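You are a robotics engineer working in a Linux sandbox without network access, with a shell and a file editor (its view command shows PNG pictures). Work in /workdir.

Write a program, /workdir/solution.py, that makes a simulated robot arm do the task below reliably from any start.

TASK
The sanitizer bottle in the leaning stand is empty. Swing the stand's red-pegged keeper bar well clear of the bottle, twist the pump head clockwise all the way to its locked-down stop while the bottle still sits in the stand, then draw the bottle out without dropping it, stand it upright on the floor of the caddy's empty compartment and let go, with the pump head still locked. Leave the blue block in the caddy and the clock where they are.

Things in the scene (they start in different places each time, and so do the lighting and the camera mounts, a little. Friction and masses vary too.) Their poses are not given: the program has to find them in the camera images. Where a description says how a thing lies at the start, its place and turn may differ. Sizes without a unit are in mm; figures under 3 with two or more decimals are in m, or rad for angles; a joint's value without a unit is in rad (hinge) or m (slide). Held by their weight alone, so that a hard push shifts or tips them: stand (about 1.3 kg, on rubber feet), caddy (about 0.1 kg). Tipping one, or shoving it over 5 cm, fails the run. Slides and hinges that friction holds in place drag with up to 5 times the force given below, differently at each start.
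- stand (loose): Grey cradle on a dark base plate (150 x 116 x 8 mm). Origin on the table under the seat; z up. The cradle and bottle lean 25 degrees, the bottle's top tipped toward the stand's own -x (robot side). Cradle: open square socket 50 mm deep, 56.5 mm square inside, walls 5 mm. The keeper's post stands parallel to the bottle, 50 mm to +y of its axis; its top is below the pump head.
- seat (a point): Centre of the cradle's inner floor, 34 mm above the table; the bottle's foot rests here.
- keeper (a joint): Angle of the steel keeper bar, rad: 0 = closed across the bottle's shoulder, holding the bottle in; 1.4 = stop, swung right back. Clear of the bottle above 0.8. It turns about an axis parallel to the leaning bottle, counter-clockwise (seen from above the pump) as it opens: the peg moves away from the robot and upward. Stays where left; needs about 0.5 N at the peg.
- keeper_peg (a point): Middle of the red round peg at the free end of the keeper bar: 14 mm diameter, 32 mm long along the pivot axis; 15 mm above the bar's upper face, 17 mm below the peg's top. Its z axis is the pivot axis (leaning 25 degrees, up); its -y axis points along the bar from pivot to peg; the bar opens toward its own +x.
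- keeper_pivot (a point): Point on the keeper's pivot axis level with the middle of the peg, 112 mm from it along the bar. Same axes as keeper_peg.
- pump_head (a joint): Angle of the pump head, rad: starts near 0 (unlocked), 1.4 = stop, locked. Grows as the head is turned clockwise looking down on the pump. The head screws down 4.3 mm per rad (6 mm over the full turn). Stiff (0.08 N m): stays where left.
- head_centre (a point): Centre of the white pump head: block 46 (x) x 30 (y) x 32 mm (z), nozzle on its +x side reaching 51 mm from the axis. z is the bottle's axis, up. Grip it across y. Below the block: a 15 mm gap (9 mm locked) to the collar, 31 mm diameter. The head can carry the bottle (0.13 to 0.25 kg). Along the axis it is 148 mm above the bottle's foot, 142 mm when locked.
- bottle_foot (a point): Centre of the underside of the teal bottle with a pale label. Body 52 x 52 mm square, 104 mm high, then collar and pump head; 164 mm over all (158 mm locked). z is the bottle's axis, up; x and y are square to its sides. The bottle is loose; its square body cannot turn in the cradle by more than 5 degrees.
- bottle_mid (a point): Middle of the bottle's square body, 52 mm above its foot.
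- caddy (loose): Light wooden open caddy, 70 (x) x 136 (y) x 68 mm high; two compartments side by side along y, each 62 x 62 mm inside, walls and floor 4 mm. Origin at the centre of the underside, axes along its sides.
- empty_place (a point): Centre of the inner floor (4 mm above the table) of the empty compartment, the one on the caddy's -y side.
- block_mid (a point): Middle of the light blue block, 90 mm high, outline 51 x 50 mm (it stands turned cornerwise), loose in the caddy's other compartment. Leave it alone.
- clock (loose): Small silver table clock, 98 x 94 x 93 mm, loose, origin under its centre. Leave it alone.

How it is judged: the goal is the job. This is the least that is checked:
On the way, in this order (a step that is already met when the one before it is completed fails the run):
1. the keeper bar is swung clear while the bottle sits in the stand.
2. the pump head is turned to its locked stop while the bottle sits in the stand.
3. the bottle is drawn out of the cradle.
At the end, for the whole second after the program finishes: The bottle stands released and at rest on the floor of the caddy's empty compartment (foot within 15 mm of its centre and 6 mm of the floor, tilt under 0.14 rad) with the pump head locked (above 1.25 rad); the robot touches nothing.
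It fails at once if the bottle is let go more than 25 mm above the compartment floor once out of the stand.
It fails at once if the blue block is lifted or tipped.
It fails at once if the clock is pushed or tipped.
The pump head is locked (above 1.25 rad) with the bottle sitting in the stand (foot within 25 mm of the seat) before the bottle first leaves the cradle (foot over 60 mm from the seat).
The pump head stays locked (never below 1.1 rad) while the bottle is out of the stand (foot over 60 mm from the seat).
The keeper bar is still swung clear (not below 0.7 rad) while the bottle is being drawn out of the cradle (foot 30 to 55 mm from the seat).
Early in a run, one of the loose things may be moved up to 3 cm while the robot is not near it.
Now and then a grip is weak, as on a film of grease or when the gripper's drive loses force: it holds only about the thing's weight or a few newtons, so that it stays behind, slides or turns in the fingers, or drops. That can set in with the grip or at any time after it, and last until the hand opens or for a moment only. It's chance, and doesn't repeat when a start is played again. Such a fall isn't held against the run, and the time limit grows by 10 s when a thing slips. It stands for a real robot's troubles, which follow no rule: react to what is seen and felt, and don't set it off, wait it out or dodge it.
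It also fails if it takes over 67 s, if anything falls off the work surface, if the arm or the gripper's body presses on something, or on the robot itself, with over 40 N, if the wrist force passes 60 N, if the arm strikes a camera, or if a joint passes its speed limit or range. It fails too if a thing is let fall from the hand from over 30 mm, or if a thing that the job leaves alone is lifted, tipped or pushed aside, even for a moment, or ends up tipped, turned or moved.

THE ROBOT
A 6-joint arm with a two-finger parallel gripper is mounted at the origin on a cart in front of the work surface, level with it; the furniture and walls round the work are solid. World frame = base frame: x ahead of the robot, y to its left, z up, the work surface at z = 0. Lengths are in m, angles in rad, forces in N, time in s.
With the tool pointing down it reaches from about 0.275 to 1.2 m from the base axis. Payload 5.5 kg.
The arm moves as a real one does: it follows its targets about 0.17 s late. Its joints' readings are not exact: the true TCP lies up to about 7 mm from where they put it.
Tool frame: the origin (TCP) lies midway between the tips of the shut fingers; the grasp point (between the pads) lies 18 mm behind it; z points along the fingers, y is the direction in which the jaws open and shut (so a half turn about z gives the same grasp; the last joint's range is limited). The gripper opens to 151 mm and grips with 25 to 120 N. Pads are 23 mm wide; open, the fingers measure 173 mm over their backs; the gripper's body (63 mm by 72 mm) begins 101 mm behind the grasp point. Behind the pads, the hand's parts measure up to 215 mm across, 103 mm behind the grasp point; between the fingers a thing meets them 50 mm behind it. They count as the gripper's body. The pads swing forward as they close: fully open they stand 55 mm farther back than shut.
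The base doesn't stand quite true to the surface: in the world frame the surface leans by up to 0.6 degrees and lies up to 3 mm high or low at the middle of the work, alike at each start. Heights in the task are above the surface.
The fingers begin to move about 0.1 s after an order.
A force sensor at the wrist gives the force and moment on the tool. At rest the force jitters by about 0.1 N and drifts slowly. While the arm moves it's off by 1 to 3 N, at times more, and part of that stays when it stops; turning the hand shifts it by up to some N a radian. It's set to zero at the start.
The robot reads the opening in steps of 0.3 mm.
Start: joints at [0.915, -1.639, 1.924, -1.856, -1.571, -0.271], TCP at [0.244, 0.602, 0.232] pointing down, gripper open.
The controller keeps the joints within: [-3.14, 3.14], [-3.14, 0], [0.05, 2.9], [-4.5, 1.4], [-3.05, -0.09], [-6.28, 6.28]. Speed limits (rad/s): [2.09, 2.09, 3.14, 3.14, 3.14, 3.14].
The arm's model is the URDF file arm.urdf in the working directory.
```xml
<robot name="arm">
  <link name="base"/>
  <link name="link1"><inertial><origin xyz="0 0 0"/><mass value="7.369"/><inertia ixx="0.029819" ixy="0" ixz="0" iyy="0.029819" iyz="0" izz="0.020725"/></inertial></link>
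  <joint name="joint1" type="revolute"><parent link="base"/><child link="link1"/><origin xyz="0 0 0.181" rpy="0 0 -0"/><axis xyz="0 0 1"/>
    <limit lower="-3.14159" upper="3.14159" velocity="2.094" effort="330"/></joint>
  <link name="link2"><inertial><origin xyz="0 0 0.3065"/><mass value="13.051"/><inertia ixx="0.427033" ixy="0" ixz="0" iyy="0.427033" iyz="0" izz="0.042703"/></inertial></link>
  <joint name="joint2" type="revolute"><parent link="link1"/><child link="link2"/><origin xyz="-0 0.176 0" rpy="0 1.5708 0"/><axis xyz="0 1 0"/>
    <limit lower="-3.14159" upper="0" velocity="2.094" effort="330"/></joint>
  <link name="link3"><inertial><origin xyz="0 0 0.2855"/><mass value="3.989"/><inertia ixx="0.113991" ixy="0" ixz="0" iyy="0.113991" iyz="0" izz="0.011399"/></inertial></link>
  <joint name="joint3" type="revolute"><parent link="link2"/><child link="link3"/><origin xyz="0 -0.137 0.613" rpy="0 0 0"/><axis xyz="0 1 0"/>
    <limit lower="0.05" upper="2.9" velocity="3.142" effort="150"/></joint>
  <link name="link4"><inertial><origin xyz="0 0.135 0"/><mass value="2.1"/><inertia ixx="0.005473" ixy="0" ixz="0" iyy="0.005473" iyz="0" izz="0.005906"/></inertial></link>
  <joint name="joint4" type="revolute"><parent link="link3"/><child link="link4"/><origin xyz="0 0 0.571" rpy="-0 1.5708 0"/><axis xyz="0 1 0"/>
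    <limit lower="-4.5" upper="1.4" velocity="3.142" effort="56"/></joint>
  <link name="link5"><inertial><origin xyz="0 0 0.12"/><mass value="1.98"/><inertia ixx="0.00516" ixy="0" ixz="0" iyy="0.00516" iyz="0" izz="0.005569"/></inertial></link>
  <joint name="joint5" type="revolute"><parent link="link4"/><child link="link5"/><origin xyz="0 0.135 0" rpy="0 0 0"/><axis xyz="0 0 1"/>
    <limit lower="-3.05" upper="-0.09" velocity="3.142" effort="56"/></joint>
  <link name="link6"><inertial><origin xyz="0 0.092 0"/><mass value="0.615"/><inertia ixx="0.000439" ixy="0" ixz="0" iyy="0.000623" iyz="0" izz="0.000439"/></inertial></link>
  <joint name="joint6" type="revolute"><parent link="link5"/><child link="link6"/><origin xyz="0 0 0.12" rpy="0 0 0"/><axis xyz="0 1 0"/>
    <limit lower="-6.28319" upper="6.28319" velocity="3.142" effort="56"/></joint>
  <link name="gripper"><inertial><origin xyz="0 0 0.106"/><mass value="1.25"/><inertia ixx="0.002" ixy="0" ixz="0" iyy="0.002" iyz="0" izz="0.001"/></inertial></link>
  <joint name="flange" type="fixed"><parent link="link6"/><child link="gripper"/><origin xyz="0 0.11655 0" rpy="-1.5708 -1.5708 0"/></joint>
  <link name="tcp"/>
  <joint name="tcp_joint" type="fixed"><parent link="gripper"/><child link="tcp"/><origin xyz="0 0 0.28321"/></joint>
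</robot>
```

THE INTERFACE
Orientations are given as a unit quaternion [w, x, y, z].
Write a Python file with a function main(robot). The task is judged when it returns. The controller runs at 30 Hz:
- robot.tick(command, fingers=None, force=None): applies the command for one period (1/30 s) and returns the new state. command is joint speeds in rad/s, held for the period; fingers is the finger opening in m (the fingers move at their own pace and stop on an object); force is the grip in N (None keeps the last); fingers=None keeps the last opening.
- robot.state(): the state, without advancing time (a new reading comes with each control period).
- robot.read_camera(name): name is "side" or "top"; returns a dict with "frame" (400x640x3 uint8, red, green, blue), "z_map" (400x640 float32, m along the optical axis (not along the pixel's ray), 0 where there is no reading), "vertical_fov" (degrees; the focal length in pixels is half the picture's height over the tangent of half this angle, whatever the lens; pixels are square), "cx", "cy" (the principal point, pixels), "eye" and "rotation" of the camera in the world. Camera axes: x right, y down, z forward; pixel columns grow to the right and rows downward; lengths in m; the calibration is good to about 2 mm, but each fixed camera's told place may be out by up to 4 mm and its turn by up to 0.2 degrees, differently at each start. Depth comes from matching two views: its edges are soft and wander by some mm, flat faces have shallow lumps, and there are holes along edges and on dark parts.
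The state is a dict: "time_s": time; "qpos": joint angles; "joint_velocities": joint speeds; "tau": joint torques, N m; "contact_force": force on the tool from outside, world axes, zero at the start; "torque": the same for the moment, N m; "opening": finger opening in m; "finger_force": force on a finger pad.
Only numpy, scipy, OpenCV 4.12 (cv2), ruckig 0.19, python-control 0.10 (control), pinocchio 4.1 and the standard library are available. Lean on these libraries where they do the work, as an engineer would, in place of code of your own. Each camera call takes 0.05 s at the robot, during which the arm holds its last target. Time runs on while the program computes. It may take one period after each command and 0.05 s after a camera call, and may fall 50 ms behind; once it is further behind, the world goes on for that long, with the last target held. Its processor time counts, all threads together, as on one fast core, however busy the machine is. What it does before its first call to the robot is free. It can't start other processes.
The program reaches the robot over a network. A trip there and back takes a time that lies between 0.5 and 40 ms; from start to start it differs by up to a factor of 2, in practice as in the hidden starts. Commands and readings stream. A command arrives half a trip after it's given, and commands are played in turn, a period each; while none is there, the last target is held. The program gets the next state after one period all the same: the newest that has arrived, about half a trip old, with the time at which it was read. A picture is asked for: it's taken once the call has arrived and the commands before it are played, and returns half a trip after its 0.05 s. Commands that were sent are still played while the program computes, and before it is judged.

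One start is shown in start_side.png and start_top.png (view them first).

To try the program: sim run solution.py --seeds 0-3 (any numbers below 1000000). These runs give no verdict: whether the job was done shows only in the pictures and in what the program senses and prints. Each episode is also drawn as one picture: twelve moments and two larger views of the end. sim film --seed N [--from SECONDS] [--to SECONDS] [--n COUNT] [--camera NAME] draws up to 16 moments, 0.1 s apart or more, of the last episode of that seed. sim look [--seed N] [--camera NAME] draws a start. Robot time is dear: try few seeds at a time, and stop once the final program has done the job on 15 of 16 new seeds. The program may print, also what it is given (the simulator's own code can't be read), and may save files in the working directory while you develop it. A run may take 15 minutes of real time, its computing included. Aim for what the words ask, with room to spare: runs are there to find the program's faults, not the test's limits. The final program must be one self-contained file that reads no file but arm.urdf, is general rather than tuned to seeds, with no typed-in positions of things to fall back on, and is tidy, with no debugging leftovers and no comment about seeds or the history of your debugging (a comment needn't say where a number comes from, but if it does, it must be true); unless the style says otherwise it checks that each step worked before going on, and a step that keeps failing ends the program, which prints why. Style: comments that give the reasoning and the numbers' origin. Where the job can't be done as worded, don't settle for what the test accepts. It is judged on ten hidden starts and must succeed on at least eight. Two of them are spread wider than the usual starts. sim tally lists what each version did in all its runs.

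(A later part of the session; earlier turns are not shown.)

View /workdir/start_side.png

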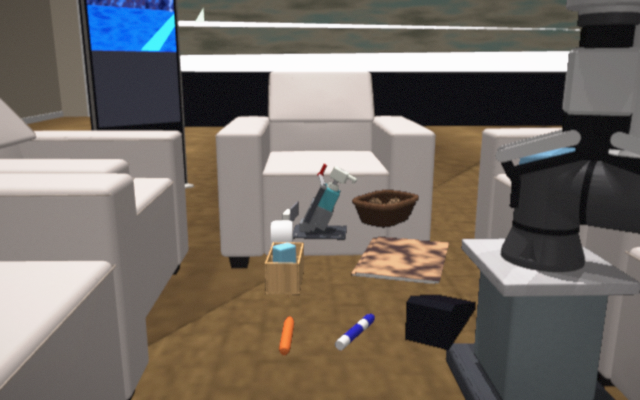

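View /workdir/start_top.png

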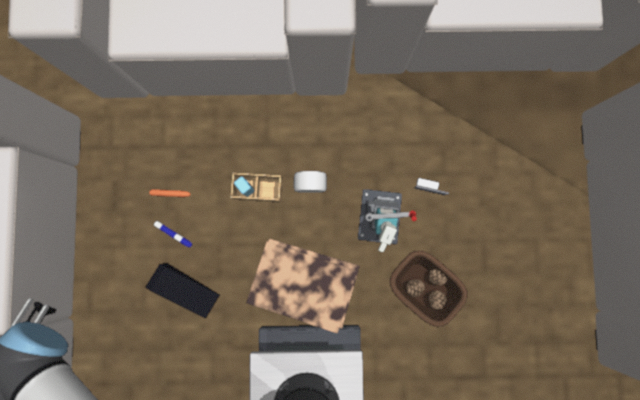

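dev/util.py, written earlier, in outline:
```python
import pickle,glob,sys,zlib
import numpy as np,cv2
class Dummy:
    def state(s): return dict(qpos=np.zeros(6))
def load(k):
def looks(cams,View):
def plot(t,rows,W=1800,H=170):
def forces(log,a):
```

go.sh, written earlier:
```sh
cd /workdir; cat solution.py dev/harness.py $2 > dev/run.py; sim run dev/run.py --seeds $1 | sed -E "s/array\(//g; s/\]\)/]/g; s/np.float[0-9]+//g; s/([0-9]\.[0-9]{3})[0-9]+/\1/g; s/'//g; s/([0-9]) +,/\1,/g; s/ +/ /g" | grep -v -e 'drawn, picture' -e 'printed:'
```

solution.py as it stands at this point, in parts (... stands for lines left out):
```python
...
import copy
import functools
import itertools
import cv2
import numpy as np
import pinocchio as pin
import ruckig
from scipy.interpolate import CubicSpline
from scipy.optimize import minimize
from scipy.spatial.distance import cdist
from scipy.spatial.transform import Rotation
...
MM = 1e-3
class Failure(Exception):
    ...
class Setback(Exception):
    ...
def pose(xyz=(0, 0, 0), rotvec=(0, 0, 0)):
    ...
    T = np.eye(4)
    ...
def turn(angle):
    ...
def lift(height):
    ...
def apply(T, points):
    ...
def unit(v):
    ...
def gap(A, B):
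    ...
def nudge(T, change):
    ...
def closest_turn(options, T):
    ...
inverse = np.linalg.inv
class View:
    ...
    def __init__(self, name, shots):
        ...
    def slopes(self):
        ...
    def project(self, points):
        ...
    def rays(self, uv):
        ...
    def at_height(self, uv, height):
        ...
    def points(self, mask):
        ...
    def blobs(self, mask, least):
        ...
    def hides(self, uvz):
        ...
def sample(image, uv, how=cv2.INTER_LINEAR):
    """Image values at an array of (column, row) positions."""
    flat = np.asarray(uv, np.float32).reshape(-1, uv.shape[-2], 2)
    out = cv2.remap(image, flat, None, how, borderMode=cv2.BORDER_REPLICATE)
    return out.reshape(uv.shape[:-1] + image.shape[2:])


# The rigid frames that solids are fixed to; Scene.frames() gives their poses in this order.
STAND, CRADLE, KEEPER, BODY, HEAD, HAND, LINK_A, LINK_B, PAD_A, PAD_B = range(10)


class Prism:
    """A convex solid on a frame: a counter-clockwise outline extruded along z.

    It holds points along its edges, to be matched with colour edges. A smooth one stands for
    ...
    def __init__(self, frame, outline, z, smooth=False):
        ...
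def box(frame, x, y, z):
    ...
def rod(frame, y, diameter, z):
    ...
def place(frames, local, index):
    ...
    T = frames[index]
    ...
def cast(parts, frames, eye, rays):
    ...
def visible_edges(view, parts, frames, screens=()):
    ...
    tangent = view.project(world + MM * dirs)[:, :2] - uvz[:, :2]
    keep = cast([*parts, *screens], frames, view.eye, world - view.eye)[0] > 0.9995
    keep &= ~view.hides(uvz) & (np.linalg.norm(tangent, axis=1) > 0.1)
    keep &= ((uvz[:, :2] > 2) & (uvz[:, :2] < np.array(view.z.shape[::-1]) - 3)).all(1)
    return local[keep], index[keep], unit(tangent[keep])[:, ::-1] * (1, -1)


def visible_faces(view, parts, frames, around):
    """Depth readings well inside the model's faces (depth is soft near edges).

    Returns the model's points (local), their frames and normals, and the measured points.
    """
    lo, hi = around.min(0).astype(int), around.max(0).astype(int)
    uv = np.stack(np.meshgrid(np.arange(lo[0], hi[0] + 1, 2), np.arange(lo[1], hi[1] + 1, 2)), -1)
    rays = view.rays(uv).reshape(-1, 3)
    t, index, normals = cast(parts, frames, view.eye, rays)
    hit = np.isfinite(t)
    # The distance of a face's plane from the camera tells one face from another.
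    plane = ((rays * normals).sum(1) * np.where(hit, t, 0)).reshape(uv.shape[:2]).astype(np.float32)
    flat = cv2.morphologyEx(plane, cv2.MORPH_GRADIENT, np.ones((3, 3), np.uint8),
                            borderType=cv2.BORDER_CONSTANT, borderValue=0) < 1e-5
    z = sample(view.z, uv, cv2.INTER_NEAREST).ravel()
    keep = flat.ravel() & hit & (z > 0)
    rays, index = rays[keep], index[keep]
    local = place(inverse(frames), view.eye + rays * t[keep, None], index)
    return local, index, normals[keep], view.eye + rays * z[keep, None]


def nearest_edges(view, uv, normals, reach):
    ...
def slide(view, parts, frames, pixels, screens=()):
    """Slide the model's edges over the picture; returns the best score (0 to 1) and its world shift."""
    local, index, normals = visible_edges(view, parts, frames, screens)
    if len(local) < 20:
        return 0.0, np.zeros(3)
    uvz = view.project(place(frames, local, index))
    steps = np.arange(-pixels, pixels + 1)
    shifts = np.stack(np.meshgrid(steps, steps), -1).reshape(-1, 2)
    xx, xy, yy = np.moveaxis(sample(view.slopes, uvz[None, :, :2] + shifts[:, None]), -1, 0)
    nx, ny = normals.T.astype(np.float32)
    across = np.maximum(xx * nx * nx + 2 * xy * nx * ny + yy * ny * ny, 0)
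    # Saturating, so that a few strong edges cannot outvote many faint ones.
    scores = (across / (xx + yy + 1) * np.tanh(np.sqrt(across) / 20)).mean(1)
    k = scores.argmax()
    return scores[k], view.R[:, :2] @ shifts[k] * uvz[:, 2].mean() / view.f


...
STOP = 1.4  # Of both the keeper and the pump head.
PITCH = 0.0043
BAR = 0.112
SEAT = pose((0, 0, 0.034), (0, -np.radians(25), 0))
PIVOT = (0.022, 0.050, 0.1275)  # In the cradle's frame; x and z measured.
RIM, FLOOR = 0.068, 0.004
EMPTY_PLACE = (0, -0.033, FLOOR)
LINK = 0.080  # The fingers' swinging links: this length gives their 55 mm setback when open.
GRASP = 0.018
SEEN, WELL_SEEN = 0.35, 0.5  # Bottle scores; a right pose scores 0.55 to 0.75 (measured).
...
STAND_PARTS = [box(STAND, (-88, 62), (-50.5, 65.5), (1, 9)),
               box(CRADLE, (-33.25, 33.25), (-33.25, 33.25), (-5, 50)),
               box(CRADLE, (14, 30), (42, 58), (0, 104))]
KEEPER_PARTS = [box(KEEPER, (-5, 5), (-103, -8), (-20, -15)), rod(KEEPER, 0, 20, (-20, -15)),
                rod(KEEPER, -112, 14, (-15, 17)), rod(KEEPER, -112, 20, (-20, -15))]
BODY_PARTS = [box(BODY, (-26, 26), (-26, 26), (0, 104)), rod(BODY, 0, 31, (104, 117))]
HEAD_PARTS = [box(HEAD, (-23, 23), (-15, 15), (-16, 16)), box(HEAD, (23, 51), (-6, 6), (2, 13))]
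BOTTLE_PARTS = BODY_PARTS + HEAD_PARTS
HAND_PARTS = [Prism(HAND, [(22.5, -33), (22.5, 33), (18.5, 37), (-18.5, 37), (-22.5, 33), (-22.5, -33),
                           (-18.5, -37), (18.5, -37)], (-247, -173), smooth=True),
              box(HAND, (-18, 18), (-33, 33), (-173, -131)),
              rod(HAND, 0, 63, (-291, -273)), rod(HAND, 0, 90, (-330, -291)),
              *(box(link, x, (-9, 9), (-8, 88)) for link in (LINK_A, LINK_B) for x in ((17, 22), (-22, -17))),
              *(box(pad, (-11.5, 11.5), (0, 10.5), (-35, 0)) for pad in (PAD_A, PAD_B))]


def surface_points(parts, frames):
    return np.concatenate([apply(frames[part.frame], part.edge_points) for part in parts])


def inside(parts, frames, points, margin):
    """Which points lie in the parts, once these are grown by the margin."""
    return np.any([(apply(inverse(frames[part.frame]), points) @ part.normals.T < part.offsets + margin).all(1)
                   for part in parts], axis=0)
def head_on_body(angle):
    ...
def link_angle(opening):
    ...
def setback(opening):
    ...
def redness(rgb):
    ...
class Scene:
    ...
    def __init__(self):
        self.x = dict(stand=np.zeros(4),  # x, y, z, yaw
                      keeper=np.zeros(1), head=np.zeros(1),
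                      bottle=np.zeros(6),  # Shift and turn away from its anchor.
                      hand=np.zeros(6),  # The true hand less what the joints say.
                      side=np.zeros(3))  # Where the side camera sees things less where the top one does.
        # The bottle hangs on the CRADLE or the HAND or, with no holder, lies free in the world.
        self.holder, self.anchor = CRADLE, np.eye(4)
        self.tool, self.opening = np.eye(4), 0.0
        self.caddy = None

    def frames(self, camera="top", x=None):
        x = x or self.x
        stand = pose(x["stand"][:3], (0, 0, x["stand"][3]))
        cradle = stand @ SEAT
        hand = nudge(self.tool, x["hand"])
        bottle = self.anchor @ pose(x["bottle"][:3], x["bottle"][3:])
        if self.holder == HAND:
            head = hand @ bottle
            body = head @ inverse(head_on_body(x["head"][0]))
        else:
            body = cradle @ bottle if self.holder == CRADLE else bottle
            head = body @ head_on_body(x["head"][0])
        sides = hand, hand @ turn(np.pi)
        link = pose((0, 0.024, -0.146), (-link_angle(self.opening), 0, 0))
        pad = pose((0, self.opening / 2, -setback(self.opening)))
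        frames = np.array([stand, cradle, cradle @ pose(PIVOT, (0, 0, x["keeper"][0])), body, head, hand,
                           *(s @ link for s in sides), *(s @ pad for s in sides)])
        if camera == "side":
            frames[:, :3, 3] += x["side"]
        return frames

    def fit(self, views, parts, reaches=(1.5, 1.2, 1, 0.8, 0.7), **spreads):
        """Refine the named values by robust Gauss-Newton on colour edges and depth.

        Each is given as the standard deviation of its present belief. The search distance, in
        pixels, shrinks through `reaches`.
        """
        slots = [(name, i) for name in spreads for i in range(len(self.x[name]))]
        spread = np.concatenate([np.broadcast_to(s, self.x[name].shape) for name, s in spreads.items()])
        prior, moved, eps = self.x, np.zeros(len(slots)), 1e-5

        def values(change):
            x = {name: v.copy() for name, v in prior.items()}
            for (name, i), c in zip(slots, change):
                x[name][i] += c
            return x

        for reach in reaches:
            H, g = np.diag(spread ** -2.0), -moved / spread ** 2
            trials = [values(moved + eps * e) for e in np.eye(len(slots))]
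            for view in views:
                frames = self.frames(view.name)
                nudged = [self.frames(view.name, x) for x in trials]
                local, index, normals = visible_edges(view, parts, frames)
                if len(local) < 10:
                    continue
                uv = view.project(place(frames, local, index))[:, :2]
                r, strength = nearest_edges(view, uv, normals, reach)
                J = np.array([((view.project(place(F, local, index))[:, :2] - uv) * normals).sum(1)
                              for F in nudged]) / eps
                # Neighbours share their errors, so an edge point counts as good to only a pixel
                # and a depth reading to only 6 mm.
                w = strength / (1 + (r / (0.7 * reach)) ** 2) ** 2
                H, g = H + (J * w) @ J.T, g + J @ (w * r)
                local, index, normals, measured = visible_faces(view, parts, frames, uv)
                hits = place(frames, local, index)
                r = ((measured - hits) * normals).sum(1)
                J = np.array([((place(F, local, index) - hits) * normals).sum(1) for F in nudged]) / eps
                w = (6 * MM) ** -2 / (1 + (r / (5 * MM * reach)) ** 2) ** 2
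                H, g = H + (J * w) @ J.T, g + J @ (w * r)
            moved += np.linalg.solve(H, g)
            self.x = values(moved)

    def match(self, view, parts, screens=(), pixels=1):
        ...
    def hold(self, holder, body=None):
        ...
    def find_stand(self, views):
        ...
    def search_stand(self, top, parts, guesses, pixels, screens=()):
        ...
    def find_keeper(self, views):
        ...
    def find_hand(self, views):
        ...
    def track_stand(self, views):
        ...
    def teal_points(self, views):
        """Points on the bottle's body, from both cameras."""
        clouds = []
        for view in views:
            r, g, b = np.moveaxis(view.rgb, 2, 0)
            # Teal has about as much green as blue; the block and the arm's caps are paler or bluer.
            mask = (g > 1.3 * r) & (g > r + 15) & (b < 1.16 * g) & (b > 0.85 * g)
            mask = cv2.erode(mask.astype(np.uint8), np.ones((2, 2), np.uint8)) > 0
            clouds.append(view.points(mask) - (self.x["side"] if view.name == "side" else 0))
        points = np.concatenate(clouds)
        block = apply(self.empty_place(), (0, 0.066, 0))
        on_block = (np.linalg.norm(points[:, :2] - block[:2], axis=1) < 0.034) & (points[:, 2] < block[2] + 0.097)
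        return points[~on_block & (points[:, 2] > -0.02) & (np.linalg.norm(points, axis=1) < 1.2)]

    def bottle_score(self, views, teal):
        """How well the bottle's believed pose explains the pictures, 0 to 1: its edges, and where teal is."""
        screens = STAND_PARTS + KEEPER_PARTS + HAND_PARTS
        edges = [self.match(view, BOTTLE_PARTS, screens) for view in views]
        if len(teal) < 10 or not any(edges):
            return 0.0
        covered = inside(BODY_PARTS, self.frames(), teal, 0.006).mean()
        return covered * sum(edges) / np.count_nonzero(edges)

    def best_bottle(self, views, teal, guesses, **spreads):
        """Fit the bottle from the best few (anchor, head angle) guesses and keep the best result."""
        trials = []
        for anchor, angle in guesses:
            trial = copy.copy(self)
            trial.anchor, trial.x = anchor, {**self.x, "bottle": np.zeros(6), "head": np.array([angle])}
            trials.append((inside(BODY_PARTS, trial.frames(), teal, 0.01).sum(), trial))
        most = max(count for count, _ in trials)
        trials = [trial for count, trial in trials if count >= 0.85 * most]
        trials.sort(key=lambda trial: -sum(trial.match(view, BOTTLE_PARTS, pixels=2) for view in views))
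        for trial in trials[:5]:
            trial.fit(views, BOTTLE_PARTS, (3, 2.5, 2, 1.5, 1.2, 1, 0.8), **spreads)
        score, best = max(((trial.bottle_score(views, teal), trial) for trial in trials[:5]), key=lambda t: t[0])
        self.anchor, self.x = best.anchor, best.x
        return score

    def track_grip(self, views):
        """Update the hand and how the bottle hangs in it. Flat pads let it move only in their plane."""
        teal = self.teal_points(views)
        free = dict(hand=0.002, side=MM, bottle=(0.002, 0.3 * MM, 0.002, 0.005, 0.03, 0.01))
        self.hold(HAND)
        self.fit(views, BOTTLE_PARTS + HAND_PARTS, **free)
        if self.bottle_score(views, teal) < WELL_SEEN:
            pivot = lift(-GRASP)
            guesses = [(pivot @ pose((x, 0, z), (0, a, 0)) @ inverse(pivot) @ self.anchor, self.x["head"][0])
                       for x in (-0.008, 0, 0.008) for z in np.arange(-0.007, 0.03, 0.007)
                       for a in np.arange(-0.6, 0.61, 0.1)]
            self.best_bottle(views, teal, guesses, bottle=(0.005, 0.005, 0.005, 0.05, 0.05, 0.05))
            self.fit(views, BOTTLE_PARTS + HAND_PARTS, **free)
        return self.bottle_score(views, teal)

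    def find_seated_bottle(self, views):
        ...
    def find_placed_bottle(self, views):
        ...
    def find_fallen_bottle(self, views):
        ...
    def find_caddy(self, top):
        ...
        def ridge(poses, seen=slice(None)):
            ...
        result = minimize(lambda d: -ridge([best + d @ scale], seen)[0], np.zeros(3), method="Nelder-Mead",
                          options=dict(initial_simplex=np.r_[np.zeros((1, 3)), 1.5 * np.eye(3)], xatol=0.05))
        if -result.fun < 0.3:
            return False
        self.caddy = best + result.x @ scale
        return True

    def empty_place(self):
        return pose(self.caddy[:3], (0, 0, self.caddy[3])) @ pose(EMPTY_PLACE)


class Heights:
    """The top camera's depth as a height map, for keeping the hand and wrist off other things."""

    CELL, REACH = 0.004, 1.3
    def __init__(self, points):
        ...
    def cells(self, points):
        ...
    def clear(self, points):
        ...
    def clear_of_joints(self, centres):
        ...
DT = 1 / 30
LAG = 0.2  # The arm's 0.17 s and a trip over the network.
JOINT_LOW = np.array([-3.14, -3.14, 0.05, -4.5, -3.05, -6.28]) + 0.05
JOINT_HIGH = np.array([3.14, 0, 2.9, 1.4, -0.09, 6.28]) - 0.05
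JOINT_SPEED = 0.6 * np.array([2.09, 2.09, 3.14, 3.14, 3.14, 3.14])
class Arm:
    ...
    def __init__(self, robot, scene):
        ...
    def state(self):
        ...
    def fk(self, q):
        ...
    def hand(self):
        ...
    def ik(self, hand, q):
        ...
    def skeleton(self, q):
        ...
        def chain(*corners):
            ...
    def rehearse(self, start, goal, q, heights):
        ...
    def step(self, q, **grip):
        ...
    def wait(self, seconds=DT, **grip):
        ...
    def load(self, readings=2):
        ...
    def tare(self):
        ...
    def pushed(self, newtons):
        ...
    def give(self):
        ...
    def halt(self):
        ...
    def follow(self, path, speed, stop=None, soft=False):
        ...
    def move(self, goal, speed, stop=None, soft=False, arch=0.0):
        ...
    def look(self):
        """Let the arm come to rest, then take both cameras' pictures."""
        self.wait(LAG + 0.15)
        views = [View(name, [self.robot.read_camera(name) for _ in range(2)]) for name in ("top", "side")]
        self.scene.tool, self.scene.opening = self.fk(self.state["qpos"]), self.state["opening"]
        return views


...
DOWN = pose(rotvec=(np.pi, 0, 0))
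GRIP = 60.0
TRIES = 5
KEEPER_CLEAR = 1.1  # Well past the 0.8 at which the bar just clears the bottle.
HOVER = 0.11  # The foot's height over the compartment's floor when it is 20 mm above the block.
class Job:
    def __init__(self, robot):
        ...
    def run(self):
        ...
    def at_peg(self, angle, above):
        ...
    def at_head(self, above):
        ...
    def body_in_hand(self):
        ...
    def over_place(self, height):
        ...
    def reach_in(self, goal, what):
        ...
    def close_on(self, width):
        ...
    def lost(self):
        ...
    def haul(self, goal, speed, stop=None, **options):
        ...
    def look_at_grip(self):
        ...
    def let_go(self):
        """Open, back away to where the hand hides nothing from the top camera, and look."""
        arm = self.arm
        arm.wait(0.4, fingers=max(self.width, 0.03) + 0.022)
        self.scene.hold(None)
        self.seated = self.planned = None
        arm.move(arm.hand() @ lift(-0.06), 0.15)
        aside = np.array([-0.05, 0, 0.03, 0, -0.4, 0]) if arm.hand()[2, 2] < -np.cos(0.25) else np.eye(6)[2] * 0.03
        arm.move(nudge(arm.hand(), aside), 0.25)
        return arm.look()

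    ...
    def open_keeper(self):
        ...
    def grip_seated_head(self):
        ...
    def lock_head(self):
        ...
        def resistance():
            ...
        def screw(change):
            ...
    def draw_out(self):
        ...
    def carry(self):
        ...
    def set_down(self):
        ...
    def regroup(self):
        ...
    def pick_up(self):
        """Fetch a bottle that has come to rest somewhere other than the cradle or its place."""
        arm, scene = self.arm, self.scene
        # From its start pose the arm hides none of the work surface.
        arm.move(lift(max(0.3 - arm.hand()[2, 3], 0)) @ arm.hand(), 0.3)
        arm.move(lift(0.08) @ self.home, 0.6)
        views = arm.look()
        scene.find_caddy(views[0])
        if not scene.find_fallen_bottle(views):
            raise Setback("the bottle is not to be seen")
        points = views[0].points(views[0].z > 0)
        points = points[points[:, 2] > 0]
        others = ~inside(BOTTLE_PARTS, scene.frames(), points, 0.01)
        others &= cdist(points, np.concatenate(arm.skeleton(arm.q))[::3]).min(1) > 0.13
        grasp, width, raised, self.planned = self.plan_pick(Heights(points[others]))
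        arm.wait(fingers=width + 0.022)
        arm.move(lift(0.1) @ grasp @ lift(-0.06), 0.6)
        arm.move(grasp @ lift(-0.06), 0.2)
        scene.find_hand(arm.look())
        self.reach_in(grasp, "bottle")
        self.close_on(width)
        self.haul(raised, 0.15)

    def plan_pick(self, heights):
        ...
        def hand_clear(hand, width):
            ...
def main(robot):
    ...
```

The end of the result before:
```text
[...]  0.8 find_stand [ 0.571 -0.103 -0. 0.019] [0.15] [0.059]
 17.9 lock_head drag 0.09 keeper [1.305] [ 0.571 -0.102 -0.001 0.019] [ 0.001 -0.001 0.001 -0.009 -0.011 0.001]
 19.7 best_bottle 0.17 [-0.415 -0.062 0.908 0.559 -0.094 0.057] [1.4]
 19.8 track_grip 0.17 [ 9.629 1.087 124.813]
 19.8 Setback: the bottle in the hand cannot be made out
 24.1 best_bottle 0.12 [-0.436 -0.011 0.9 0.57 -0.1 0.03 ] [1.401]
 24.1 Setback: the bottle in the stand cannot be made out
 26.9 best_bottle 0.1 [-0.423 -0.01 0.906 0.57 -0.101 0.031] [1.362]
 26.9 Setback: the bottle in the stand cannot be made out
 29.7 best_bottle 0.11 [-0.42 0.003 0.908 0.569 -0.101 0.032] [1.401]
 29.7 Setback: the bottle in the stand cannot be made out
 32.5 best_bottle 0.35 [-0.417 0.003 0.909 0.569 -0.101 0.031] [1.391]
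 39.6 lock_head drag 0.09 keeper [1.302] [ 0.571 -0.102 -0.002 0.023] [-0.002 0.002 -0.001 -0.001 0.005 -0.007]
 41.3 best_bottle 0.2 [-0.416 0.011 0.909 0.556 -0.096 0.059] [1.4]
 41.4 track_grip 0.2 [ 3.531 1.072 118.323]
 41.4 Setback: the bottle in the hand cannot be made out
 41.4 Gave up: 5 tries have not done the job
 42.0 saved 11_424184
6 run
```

```bash
cd /workdir; cat > dev/t6.py <<'E'
import sys;sys.path.insert(0,'.')
from solution import *
from util import *
rows=[]
for k,j in(('10_426724',4),('11_424184',4),('8_427876',5),('8_427876',7)):
    V,s=looks(load(k)[1],View)[j];r_=[]
    for v in V:
        r,g,b=np.moveaxis(v.rgb,2,0);mask=(g > 1.3 * r) & (g > r + 15) & (b < 1.16 * g) & (b > 0.85 * g)
        im=v.rgb.astype('uint8')[...,::-1].copy();m=im.copy();m[mask]=(255,0,255);r_+=[im[:,100:580],m[:,100:580]]
        for bl in v.blobs(mask,30): print(k,v.name,bl.sum(),np.median(v.rgb[bl],0),np.median(v.points(bl),0).round(2) if len(v.points(bl)) else '')
    rows.append(np.hstack(r_))
cv2.imwrite('dev/z.png',np.vstack(rows))
E
python dev/t6.py
```

View /workdir/dev/z.png

```text
10_426724 top 45 [120.5 162.  171.5] [ 0.64 -0.09  0.08]
10_426724 top 248 [ 85.25 127.5  127.25] [0.6  0.07 0.15]
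10_426724 side 418 [ 75. 243. 250.] 
10_426724 side 532 [100.   132.75 149.25] [0.28 0.18 0.48]
10_426724 side 180 [110.25 146.25 165.  ] [0.04 0.05 0.27]
10_426724 side 4350 [ 84.  111.5 125.5] [0.04 0.26 0.19]
10_426724 side 793 [ 78.5 126.5 126. ] [0.6  0.11 0.12]
10_426724 side 114 [106.5 144.5 151.5] [ 0.67 -0.08  0.09]
11_424184 top 86 [144.25 193.25 203.5 ] [0.62 0.14 0.08]
11_424184 top 208 [ 95.5 145.  148.5] [ 0.54 -0.1   0.15]
11_424184 top 1665 [143.5 188.  214. ] [ 0.32 -0.11  0.58]
11_424184 top 250 [135.   176.75 202.25] [0.22 0.14 0.24]
11_424184 top 254 [131.5 172.  196.5] [0.24 0.02 0.52]
11_424184 top 74 [115.   150.   170.75] [ 0.16 -0.16  0.52]
11_424184 side 414 [ 74.  238.5 250. ] 
11_424184 side 35 [ 70.5  93.  107.5] [0.21 0.   0.47]
11_424184 side 32 [ 71.5   94.25 108.75] [0.24 0.01 0.45]
11_424184 side 71 [148. 203. 232.] [0.19 0.19 0.25]
11_424184 side 525 [ 68. 109. 114.] [ 0.53 -0.08  0.11]
11_424184 side 346 [ 94.   132.5  148.25] [0.62 0.17 0.07]
8_427876 top 82 [ 98.75 136.5  144.75] [0.65 0.21 0.08]
8_427876 top 288 [ 91.   142.25 145.5 ] [0.55 0.14 0.3 ]
8_427876 side 378 [ 65.  231.5 250. ] 
8_427876 side 1437 [49. 96. 99.] [0.56 0.18 0.26]
8_427876 side 65 [ 64.5  87.5 101. ] [0.07 0.02 0.25]
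8_427876 side 156 [125.25 169.5  196.25] [0.03 0.06 0.27]
8_427876 side 2027 [61.  84.  96.5] [0.02 0.26 0.2 ]
8_427876 side 50 [45.75 62.5  72.  ] [0.08 0.23 0.18]
8_427876 side 55 [54.  73.5 85. ] [0.06 0.25 0.14]
8_427876 side 409 [ 72.5 105.  114.5] [0.66 0.24 0.08]
8_427876 top 151 [122.  179.  181.5] [0.62 0.14 0.1 ]
8_427876 side 34 [58.75 80.25 92.25] [0.28 0.22 0.52]
8_427876 side 377 [ 65.  231.5 250. ] 
8_427876 side 50 [61.75 84.25 97.25] [0.07 0.01 0.25]
8_427876 side 128 [128.   174.   200.75] [0.04 0.05 0.27]
8_427876 side 422 [ 67.   91.5 105.5] [0.02 0.27 0.24]
8_427876 side 31 [ 95.5 130.  150.5] [0.06 0.24 0.22]
8_427876 side 113 [48.  66.  76.5] [0.07 0.24 0.18]
8_427876 side 970 [ 65.5 103.5 112. ] [0.65 0.19 0.09]
```

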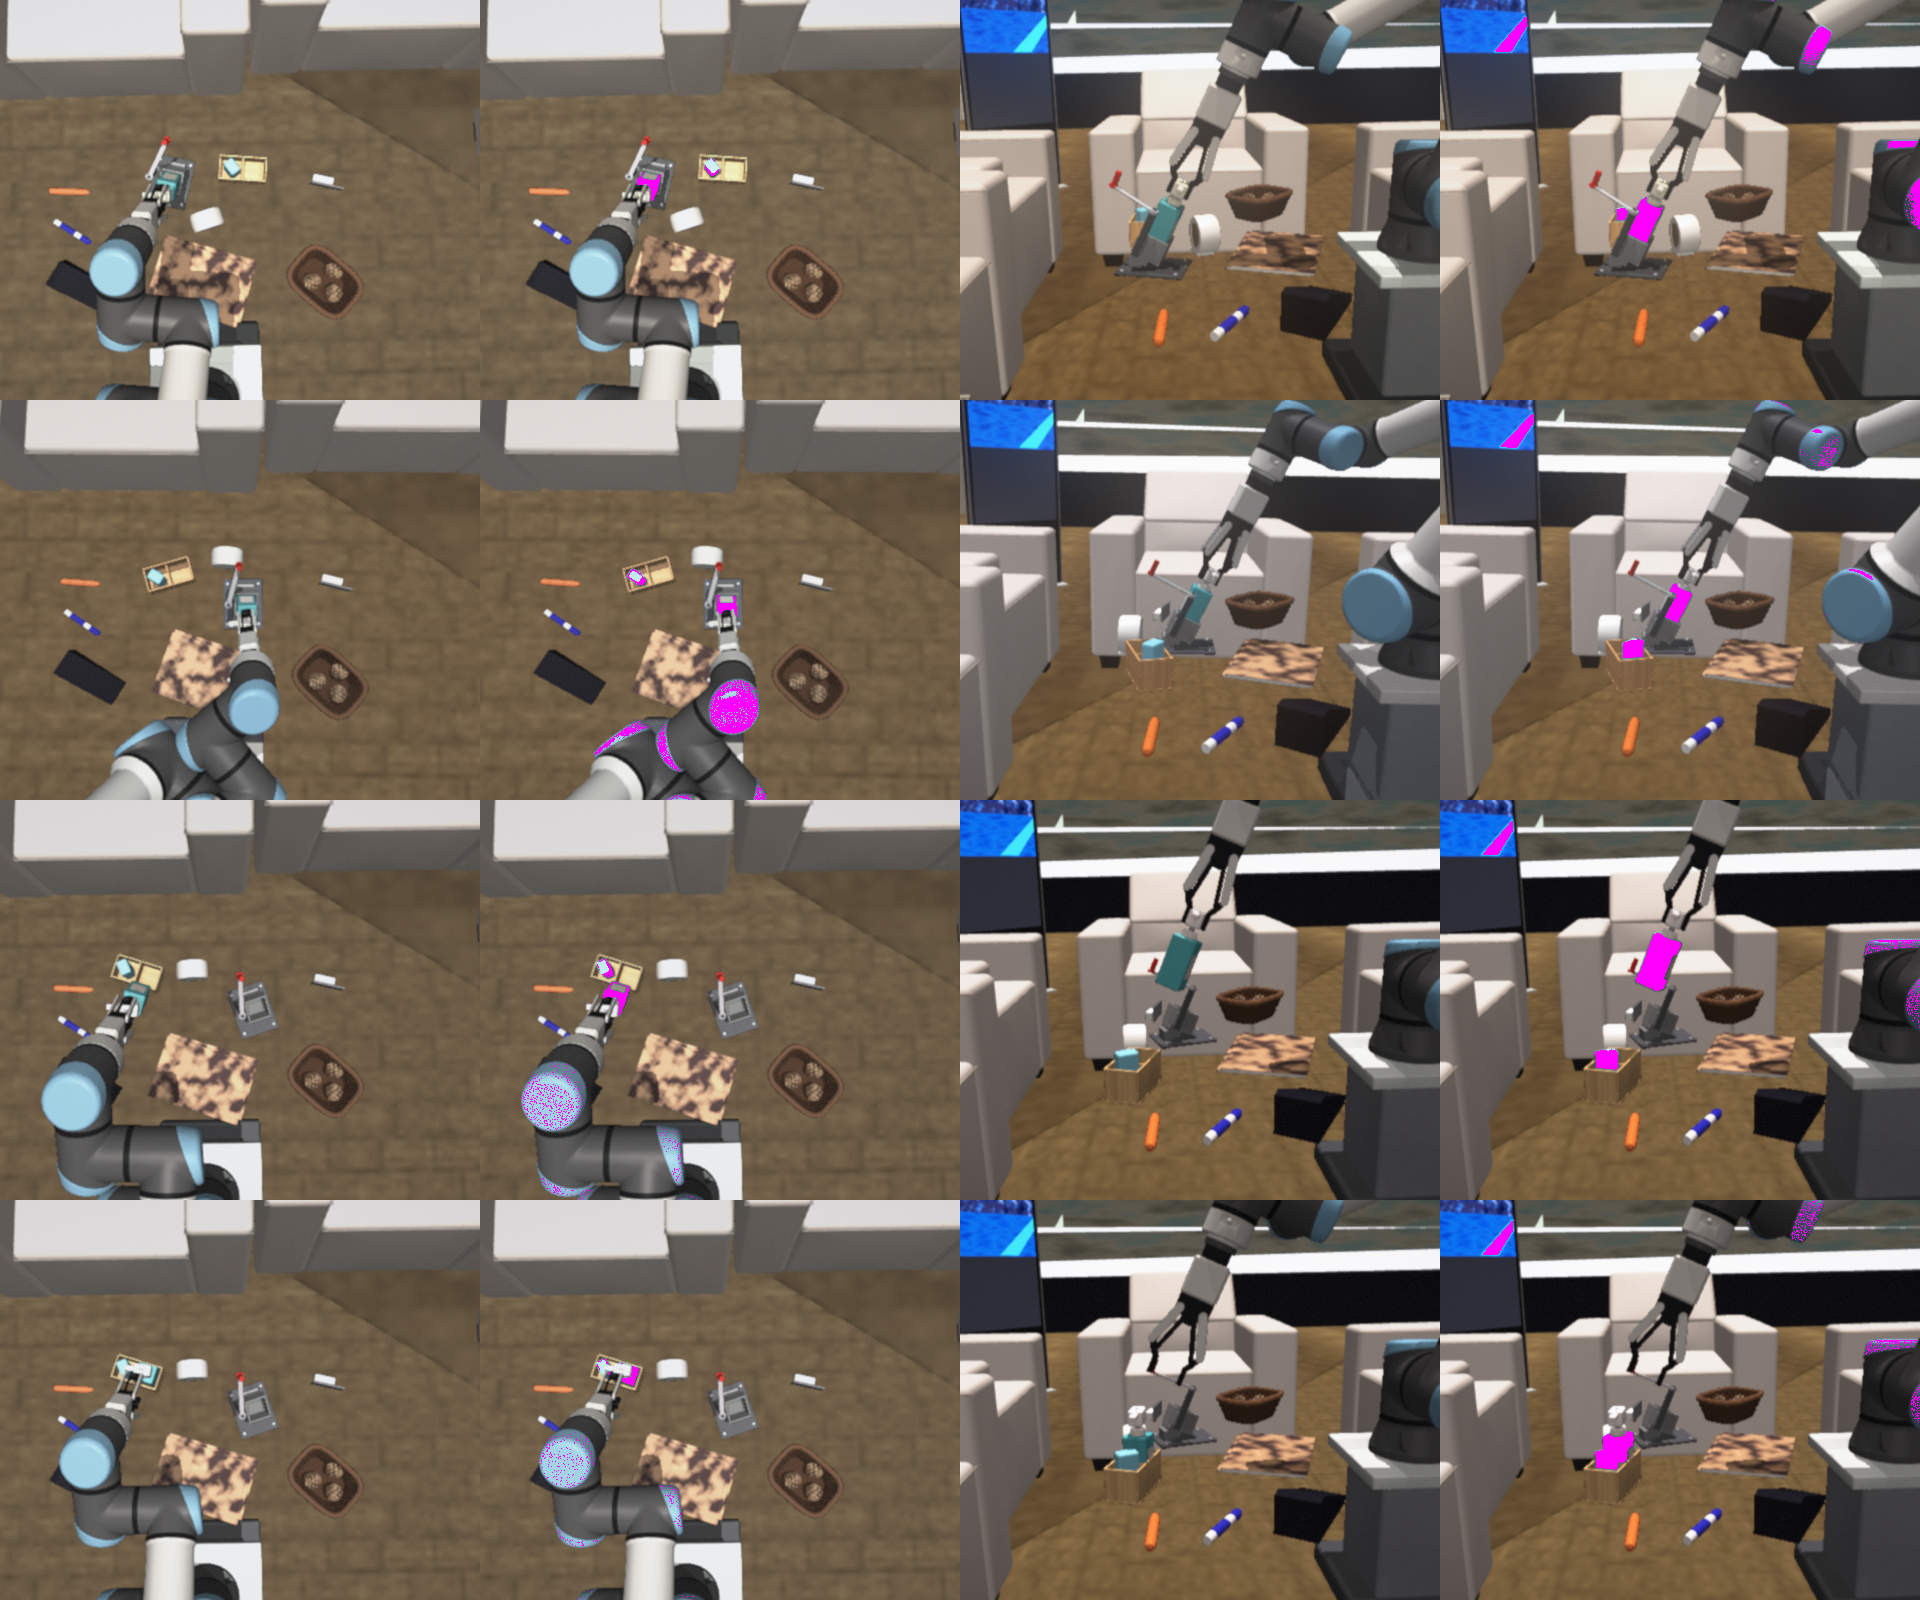

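```bash
cd /workdir; python - <<'E'
s=open('solution.py').read()
s=s.replace("        self.tool, self.opening = np.eye(4), 0.0\n","        self.tool, self.opening = np.eye(4), 0.0  # As the robot reports them.\n        self.links = np.zeros((1, 3))  # Points along the arm, up to the wrist.\n")
s=s.replace("""            # Teal has about as much green as blue; the block and the arm's caps are paler or bluer.
""","")
s=s.replace('''        """Points on the bottle's body, from both cameras."""''','''        """Points on the bottle's body, from both cameras.

        In some light the block and the arm's caps have its colour, so they are left out by position.
        """''')
s=s.replace("""        return points[~on_block & (points[:, 2] > -0.02) & (np.linalg.norm(points, axis=1) < 1.2)]
""","""        in_reach = (points[:, 2] > -0.02) & (np.linalg.norm(points, axis=1) < 1.2)
        return points[in_reach & ~on_block & ~self.on_arm(points)]

    def on_arm(self, points):
        return cdist(points, self.links).min(1) < 0.15
""")
s=s.replace("""        if len(teal) < 10 or not any(edges):
            return 0.0
        covered = inside(BODY_PARTS, self.frames(), teal, 0.006).mean()
""","""        teal = teal[inside(BODY_PARTS, self.frames(), teal, 0.06)]
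        if len(teal) < 10 or not any(edges):
            return 0.0
        covered = inside(BODY_PARTS, self.frames(), teal, 0.006).mean()
""")
s=s.replace("""self.state["opening"]
        return views""","""self.state["opening"]
        self.scene.links = np.concatenate(self.skeleton(self.q)[:3])[::2]
        return views""")
s=s.replace("""        others = ~inside(BOTTLE_PARTS, scene.frames(), points, 0.01)
        others &= cdist(points, np.concatenate(arm.skeleton(arm.q))[::3]).min(1) > 0.13
""","""        others = ~inside(BOTTLE_PARTS + HAND_PARTS, scene.frames(), points, 0.012) & ~scene.on_arm(points)
""")
s=s.replace("np.array([-0.05, 0, 0.03, 0, -0.4, 0])","np.array([-0.08, 0, 0.03, 0, -0.4, 0])")
open('solution.py','w').write(s)
E
cat > dev/t7.py <<'E'
import sys;sys.path.insert(0,'.')
import solution as lib,time
from solution import *
from util import *
np.set_printoptions(precision=1,suppress=True,linewidth=200)
rows=[]
for k in sys.argv[1:]:
    L=looks(load(k)[1],View);sc=Scene();a=Arm(Dummy(),sc);r=[];print(k,len(L))
    def look(j):
        V,s=L[j];sc.tool=a.fk(s['qpos']);sc.opening=s['opening'];sc.links=np.concatenate(a.skeleton(s['qpos'])[:3])[::2];return V
    def show(V): r.extend(draw(lib,v,sc,BOTTLE_PARTS+HAND_PARTS,apply(sc.frames()[BODY],(0,0,.09)),h,320,True) for v,h in zip(V,(40,60)))
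    def bih(): F=sc.frames();return (inverse(F[HAND])@F[BODY])[:3,3]*1000
    V=look(0);sc.find_stand(V);sc.find_caddy(V[0]);V=look(1);sc.find_hand(V);sc.track_stand(V);V=look(2);sc.track_stand(V)
    V=look(3);sc.x['head'][0]=STOP;sc.hold(HAND);sc.anchor=closest_turn([pose((0,0,-.016),(np.pi,0,0))@turn(z) for z in(0,np.pi)],inverse(sc.frames()[HAND])@sc.frames()[CRADLE]@head_on_body(STOP))
    sc.fit(V, STAND_PARTS + KEEPER_PARTS + BOTTLE_PARTS + HAND_PARTS, hand=0.002, side=MM,stand=(0.003, 0.003, MM, 0.05), keeper=0.05, bottle=(0.002, 0.3 * MM, 0.002, 0.005, 0.03, 0.01))
    print(bih())
    V=look(4);print(round(sc.track_grip(V),2),bih())
    if len(L)==8:
        V=look(5);print(round(sc.track_grip(V),2),bih(),sc.find_caddy(V[0]));show(V)
        V=look(6);print(round(sc.track_grip(V),2),bih(),gap(sc.empty_place(),sc.frames()[BODY])*1000);show(V)
        V=look(7);print(sc.find_placed_bottle(V),sc.bottle_score(V,sc.teal_points(V)),gap(sc.empty_place(),sc.frames()[BODY])*1000);show(V);rows.append(np.hstack(r))
    else:
        V=look(5);print(sc.find_seated_bottle(V),sc.bottle_score(V,sc.teal_points(V)),sc.x['head'])
if rows: cv2.imwrite('dev/z.png',np.vstack(rows))
E
OMP_NUM_THREADS=1 python dev/t7.py 8_427876 6_436536 6_453889 9_453923 10_426724 11_424184
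```

View /workdir/dev/z.png

```text
8_427876 8
[  2.5   0.2 126. ]
0.51 [  3.3  -0.1 126.1]
0.65 [  3.7  -0.9 124.1] True
0.64 [  4.   -1.6 123.8] [  0.7  -2.6 110.  -29.8 -17.1 -10.3]
True 0.6109463285837329 [-3.1  3.4 -1.9 21.8 27.8 21.4]
6_436536 8
[  0.2  -0.4 125.9]
0.61 [  2.9  -0.9 126. ]
0.66 [  3.5   0.  124.8] True
0.72 [  4.7  -0.2 124.7] [ -0.8   1.1 109.6   9.7   1.5   6.5]
True 0.5967178798857189 [ -2.5  -1.3  -1.  -15.   24.7   0.9]
6_453889 9
[  1.9  -0.3 126.1]
0.61 [  3.4  -0.5 126.4]
True 0.6132128048993675 [1.4]
9_453923 12
[  1.6  -0.1 125.5]
0.6 [  4.1  -0.3 125.6]
True 0.5769602367954869 [1.4]
10_426724 9
[  0.9  -0.5 125.6]
0.61 [  2.9  -0.8 125.9]
True 0.547942384867601 [1.4]
11_424184 12
[  0.9  -0.2 126. ]
0.57 [  2.   -0.5 126.6]
True 0.5839751381471933 [1.3]
```

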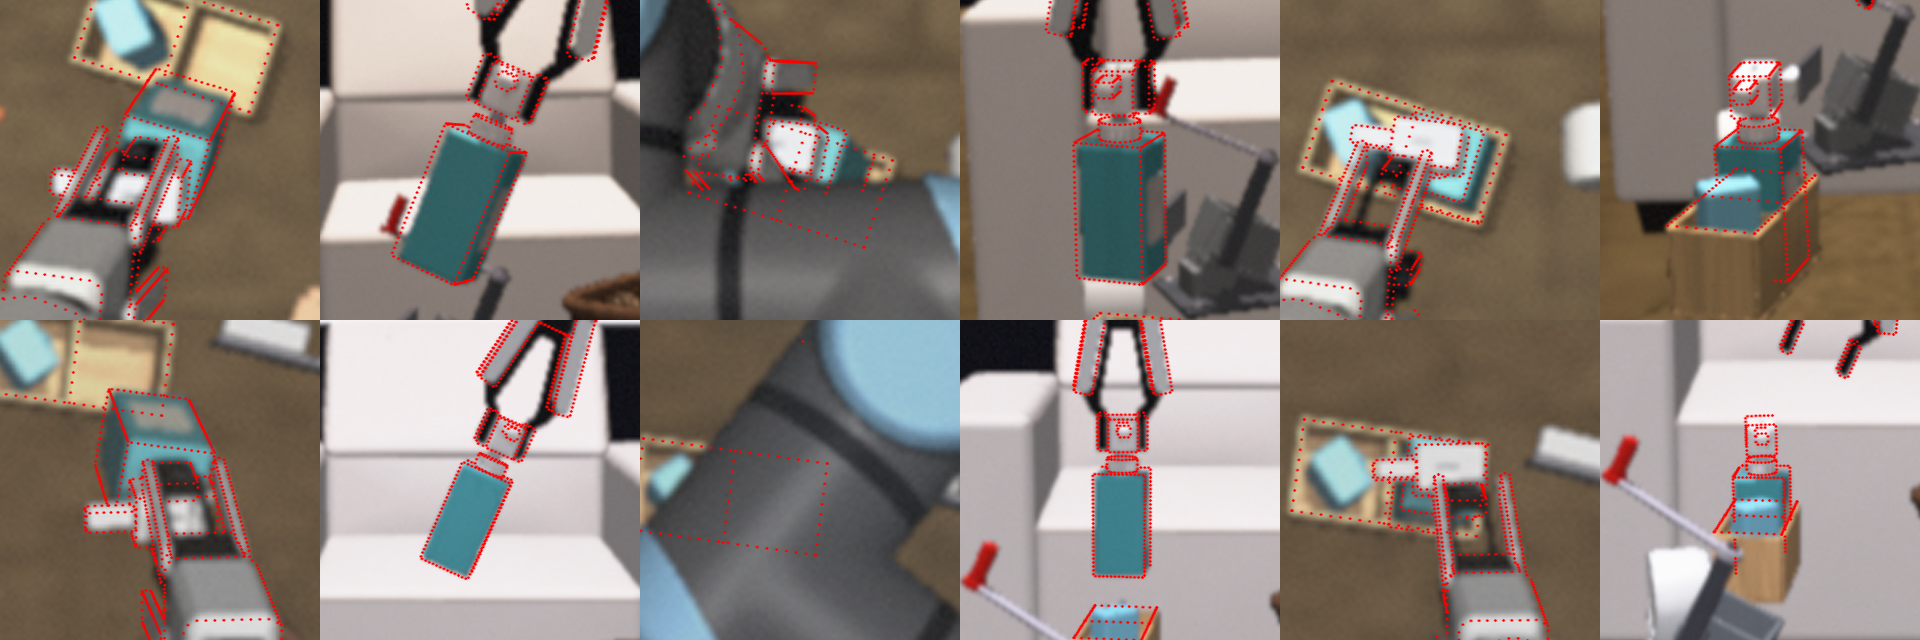

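```bash
cd /workdir; python - <<'E'
s=open('solution.py').read()
s=s.replace("PAD_A, PAD_B = range(10)","PAD_A, PAD_B, CADDY = range(11)")
s=s.replace("*(s @ link for s in sides), *(s @ pad for s in sides)])","*(s @ link for s in sides), *(s @ pad for s in sides), self.caddy_pose()])")
s=s.replace('''    def empty_place(self):
        return pose(self.caddy[:3], (0, 0, self.caddy[3])) @ pose(EMPTY_PLACE)''','''    def caddy_pose(self):
        return np.eye(4) if self.caddy is None else pose(self.caddy[:3], (0, 0, self.caddy[3]))

    def empty_place(self):
        return self.caddy_pose() @ pose(EMPTY_PLACE)''')
s=s.replace('''

def surface_points''','''# What may hide the bottle. The caddy counts as solid up to its rim.
SCREENS = STAND_PARTS + KEEPER_PARTS + HAND_PARTS + [box(CADDY, (-35, 35), (-68, 68), (0, 68))]


def surface_points''',1).replace("PAD_B))]\n\n# What","PAD_B))]\n# What")
s=s.replace("reaches=(1.5, 1.2, 1, 0.8, 0.7), **spreads):","reaches=(1.5, 1.2, 1, 0.8, 0.7), screens=(), **spreads):")
s=s.replace("local, index, normals = visible_edges(view, parts, frames)\n                if len","local, index, normals = visible_edges(view, parts, frames, screens)\n                if len")
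s=s.replace("visible_faces(view, parts, frames, uv)","visible_faces(view, parts, frames, screens, uv)")
s=s.replace("def visible_faces(view, parts, frames, around):","def visible_faces(view, parts, frames, screens, around):")
s=s.replace("    hit = np.isfinite(t)\n","    hit = t < cast(screens, frames, view.eye, rays)[0]\n")
s=s.replace("(3, 2.5, 2, 1.5, 1.2, 1, 0.8), **spreads)","(3, 2.5, 2, 1.5, 1.2, 1, 0.8), SCREENS, **spreads)")
s=s.replace("""        screens = STAND_PARTS + KEEPER_PARTS + HAND_PARTS
        edges = [self.match(view, BOTTLE_PARTS, screens) for view in views]""","""        edges = [self.match(view, BOTTLE_PARTS, SCREENS) for view in views]""")
s=s.replace("self.fit(views, BOTTLE_PARTS + HAND_PARTS, **free)","self.fit(views, BOTTLE_PARTS + HAND_PARTS, screens=FIXED_SCREENS, **free)")
s=s.replace("SCREENS = STAND_PARTS + KEEPER_PARTS + HAND_PARTS + [box(CADDY, (-35, 35), (-68, 68), (0, 68))]","FIXED_SCREENS = STAND_PARTS + KEEPER_PARTS + [box(CADDY, (-35, 35), (-68, 68), (0, 68))]\nSCREENS = FIXED_SCREENS + HAND_PARTS")
open('solution.py','w').write(s)
E
OMP_NUM_THREADS=1 python dev/t7.py 8_427876 6_436536 6_453889 11_424184
cat > dev/hook.py <<'E'

_H={}
def HOOK(rec,c,fingers,force):
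    key=int(rec.cams[0][1]['eye'][0]*1e6) if rec.cams else None
    if key not in PLAN or not rec.log: return c,fingers,force
    stage,delay=PLAN[key];t=rec.log[-1][3]['time_s']
    if 't' not in _H and STAGE[0]==stage and t>STAGE[1]+delay: _H['t']=t;print('HOOK drop',stage);return c,.036,force
    if 't' in _H and 'd' not in _H and t>_H['t']+.3: _H['d']=1;return c,0. if fingers is None else fingers,force
    return c,fingers,force
E
(cat dev/hook.py; echo "PLAN={453889:('draw_out',2.0),427876:('carry',2.0),436536:('carry',1.8),453923:('lock_head',1.0)}") > dev/h.py; bash dev/go.sh 4-7 dev/h.py
```

```text
8_427876 8
[  2.5   0.2 126. ]
0.52 [  4.    0.2 126. ]
0.64 [  3.6  -0.6 124.1] True
0.65 [  3.8  -1.4 123.8] [  0.9  -2.8 110.2 -30.3 -18.6 -11.3]
True 0.6490705212317881 [-0.6  1.  -2.1  5.8 10.3 27.9]
6_436536 8
[  0.2  -0.4 125.9]
0.6 [  2.4  -0.9 126. ]
0.66 [  3.4  -0.  124.8] True
0.72 [  4.7  -0.2 124.8] [ -0.8   1.1 109.6   9.6   1.6   6. ]
True 0.5897635505312965 [ -0.2   0.5  -1.2   2.3   6.7 -30.8]
6_453889 9
[  1.9  -0.3 126.1]
0.61 [  2.   -0.6 126.2]
True 0.6140575356407586 [1.4]
11_424184 12
[  0.9  -0.2 126. ]
0.57 [  1.3  -0.5 126.4]
True 0.5838813095207674 [1.3]
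seed 4: ran (47.08 s, 4.01 s of it while the program computed)
 peaks (forces smoothed over 0.04 s; joint_speed as a share of its limit): {wrist_N: 10.51, joint_speed: 0.44}
 0.8 find_stand [ 0.624 0.175 -0.005 -0.216] [0.128] [0.163]
 16.9 lock_head drag 0.10 keeper [1.29] [ 0.625 0.176 -0.006 -0.209] [-0. 0. 0.001 0.01 -0.005 -0.015]
 18.4 track_grip 0.6 [ 2.591 -0.629 126.19 ]
 18.6 HOOK drop draw_out
 19.2 Setback: the bottle slipped out of the fingers
 21.8 best_bottle 0.0 [ 0.007 0.019 1. 0.598 -0.176 0.002] [1.442]
 21.8 find_placed_bottle False [-2.468 2.599 2.41 ]
 22.1 best_bottle 0.68 [-0.42 0.092 0.903 0.624 0.176 0.026] [1.419]
 22.7 best_bottle 0.68 [-0.419 0.094 0.903 0.624 0.176 0.026] [1.409]
 28.8 lock_head drag 0.10 keeper [1.297] [ 0.624 0.176 -0.006 -0.219] [-0. -0.001 -0.002 -0.003 -0.008 -0.012]
 30.3 track_grip 0.61 [ 0.789 -0.582 127.101]
 35.1 track_grip 0.64 [ 2.368 -0.087 124.904]
 37.0 track_grip 0.7 [ 2.92 0.013 124.123]
 42.4 set_down [-0.009 -0.03 -3.598] [ 0.608 -0.147 -0.003 -0.234]
 45.2 best_bottle 0.61 [ 0.009 -0.016 1. 0.599 -0.176 -0.002] [1.407]
 45.2 find_placed_bottle True [-0.842 3.312 -3.459]
 45.2 Done: the bottle stands in the caddy with its head locked.
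 45.8 saved 15_453889
seed 5: ran (32.37 s, 2.59 s of it while the program computed)
 peaks (forces smoothed over 0.04 s; joint_speed as a share of its limit): {wrist_N: 6.67, joint_speed: 0.53}
 0.8 find_stand [ 0.553 -0.147 -0.002 0.31 ] [0.008] [0.134]
 18.6 lock_head drag 0.10 keeper [1.337] [ 0.553 -0.146 -0.003 0.301] [ 0.001 -0.001 0.001 0.007 -0.014 -0.005]
 20.1 track_grip 0.52 [ 3.904 0.116 126.215]
 23.5 HOOK drop carry
 24.1 Setback: the bottle slipped out of the fingers
 26.7 best_bottle 0.0 [ 0.01 -0.016 1. 0.636 0.159 0.003] [1.442]
 26.7 find_placed_bottle False [-2.333 -0.897 1.494]
 27.0 best_bottle 0.0 [-0.401 -0.105 0.91 0.553 -0.146 0.031] [1.417]
 30.6 best_bottle 0.77 [-0.883 0.469 0.002 0.445 0.15 0.024] [1.386]
 30.7 Gave up: the bottle lies where it cannot be picked up without touching something else
 31.1 saved 12_427876
seed 6: ran (32.1 s, 2.68 s of it while the program computed)
 peaks (forces smoothed over 0.04 s; joint_speed as a share of its limit): {wrist_N: 10.91, joint_speed: 0.54}
 0.8 find_stand [ 0.624 0.119 0.004 -0.207] [0.096] [0.151]
 17.0 lock_head drag 0.09 keeper [1.307] [ 0.624 0.119 0.004 -0.212] [ 0.001 -0.001 0.001 0.003 -0.008 -0.013]
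 18.5 track_grip 0.6 [ 1.991 -0.991 125.801]
 21.7 HOOK drop carry
 22.3 Setback: the bottle slipped out of the fingers
 25.0 best_bottle 0.0 [-0.002 -0.015 1. 0.595 -0.247 0.008] [1.381]
 25.0 find_placed_bottle False [ 0.064 2.785 -0.959]
 25.3 best_bottle 0.0 [-0.414 0.098 0.905 0.623 0.119 0.04 ] [1.404]
 30.3 best_bottle 0.67 [ 0.951 -0.247 0.186 0.567 -0.078 0.029] [1.353]
 30.4 Gave up: the bottle lies where it cannot be picked up without touching something else
 30.8 saved 12_436536
seed 7: ran (42.28 s, 2.88 s of it while the program computed)
 peaks (forces smoothed over 0.04 s; joint_speed as a share of its limit): {wrist_N: 9.76, joint_speed: 0.53}
 0.7 find_stand [ 0.594 -0.067 -0.002 0.116] [0.193] [0.068]
 14.9 HOOK drop lock_head
 15.1 Setback: the head is turning in the fingers
 18.4 best_bottle 0.56 [-0.438 -0.041 0.898 0.593 -0.066 0.031] [0.731]
 25.3 lock_head drag 0.10 keeper [1.317] [ 0.594 -0.067 -0.004 0.119] [ 0. 0.002 0.001 -0.003 -0.014 0.012]
 26.8 track_grip 0.58 [ 1.333 -0.029 125.889]
 30.7 track_grip 0.62 [ 2.104 0.012 124.358]
 32.7 track_grip 0.64 [ 3.082 -0.499 123.977]
 37.6 set_down [ 0.069 -0.051 0.465] [ 0.568 0.113 -0.002 0.225]
 40.5 best_bottle 0.62 [0.01 0.01 1. 0.575 0.078 0.001] [1.39]
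 40.5 find_placed_bottle True [-0.557 -2.624 -0.909]
 40.5 Done: the bottle stands in the caddy with its head locked.
 41.0 saved 14_453923
4 run
```

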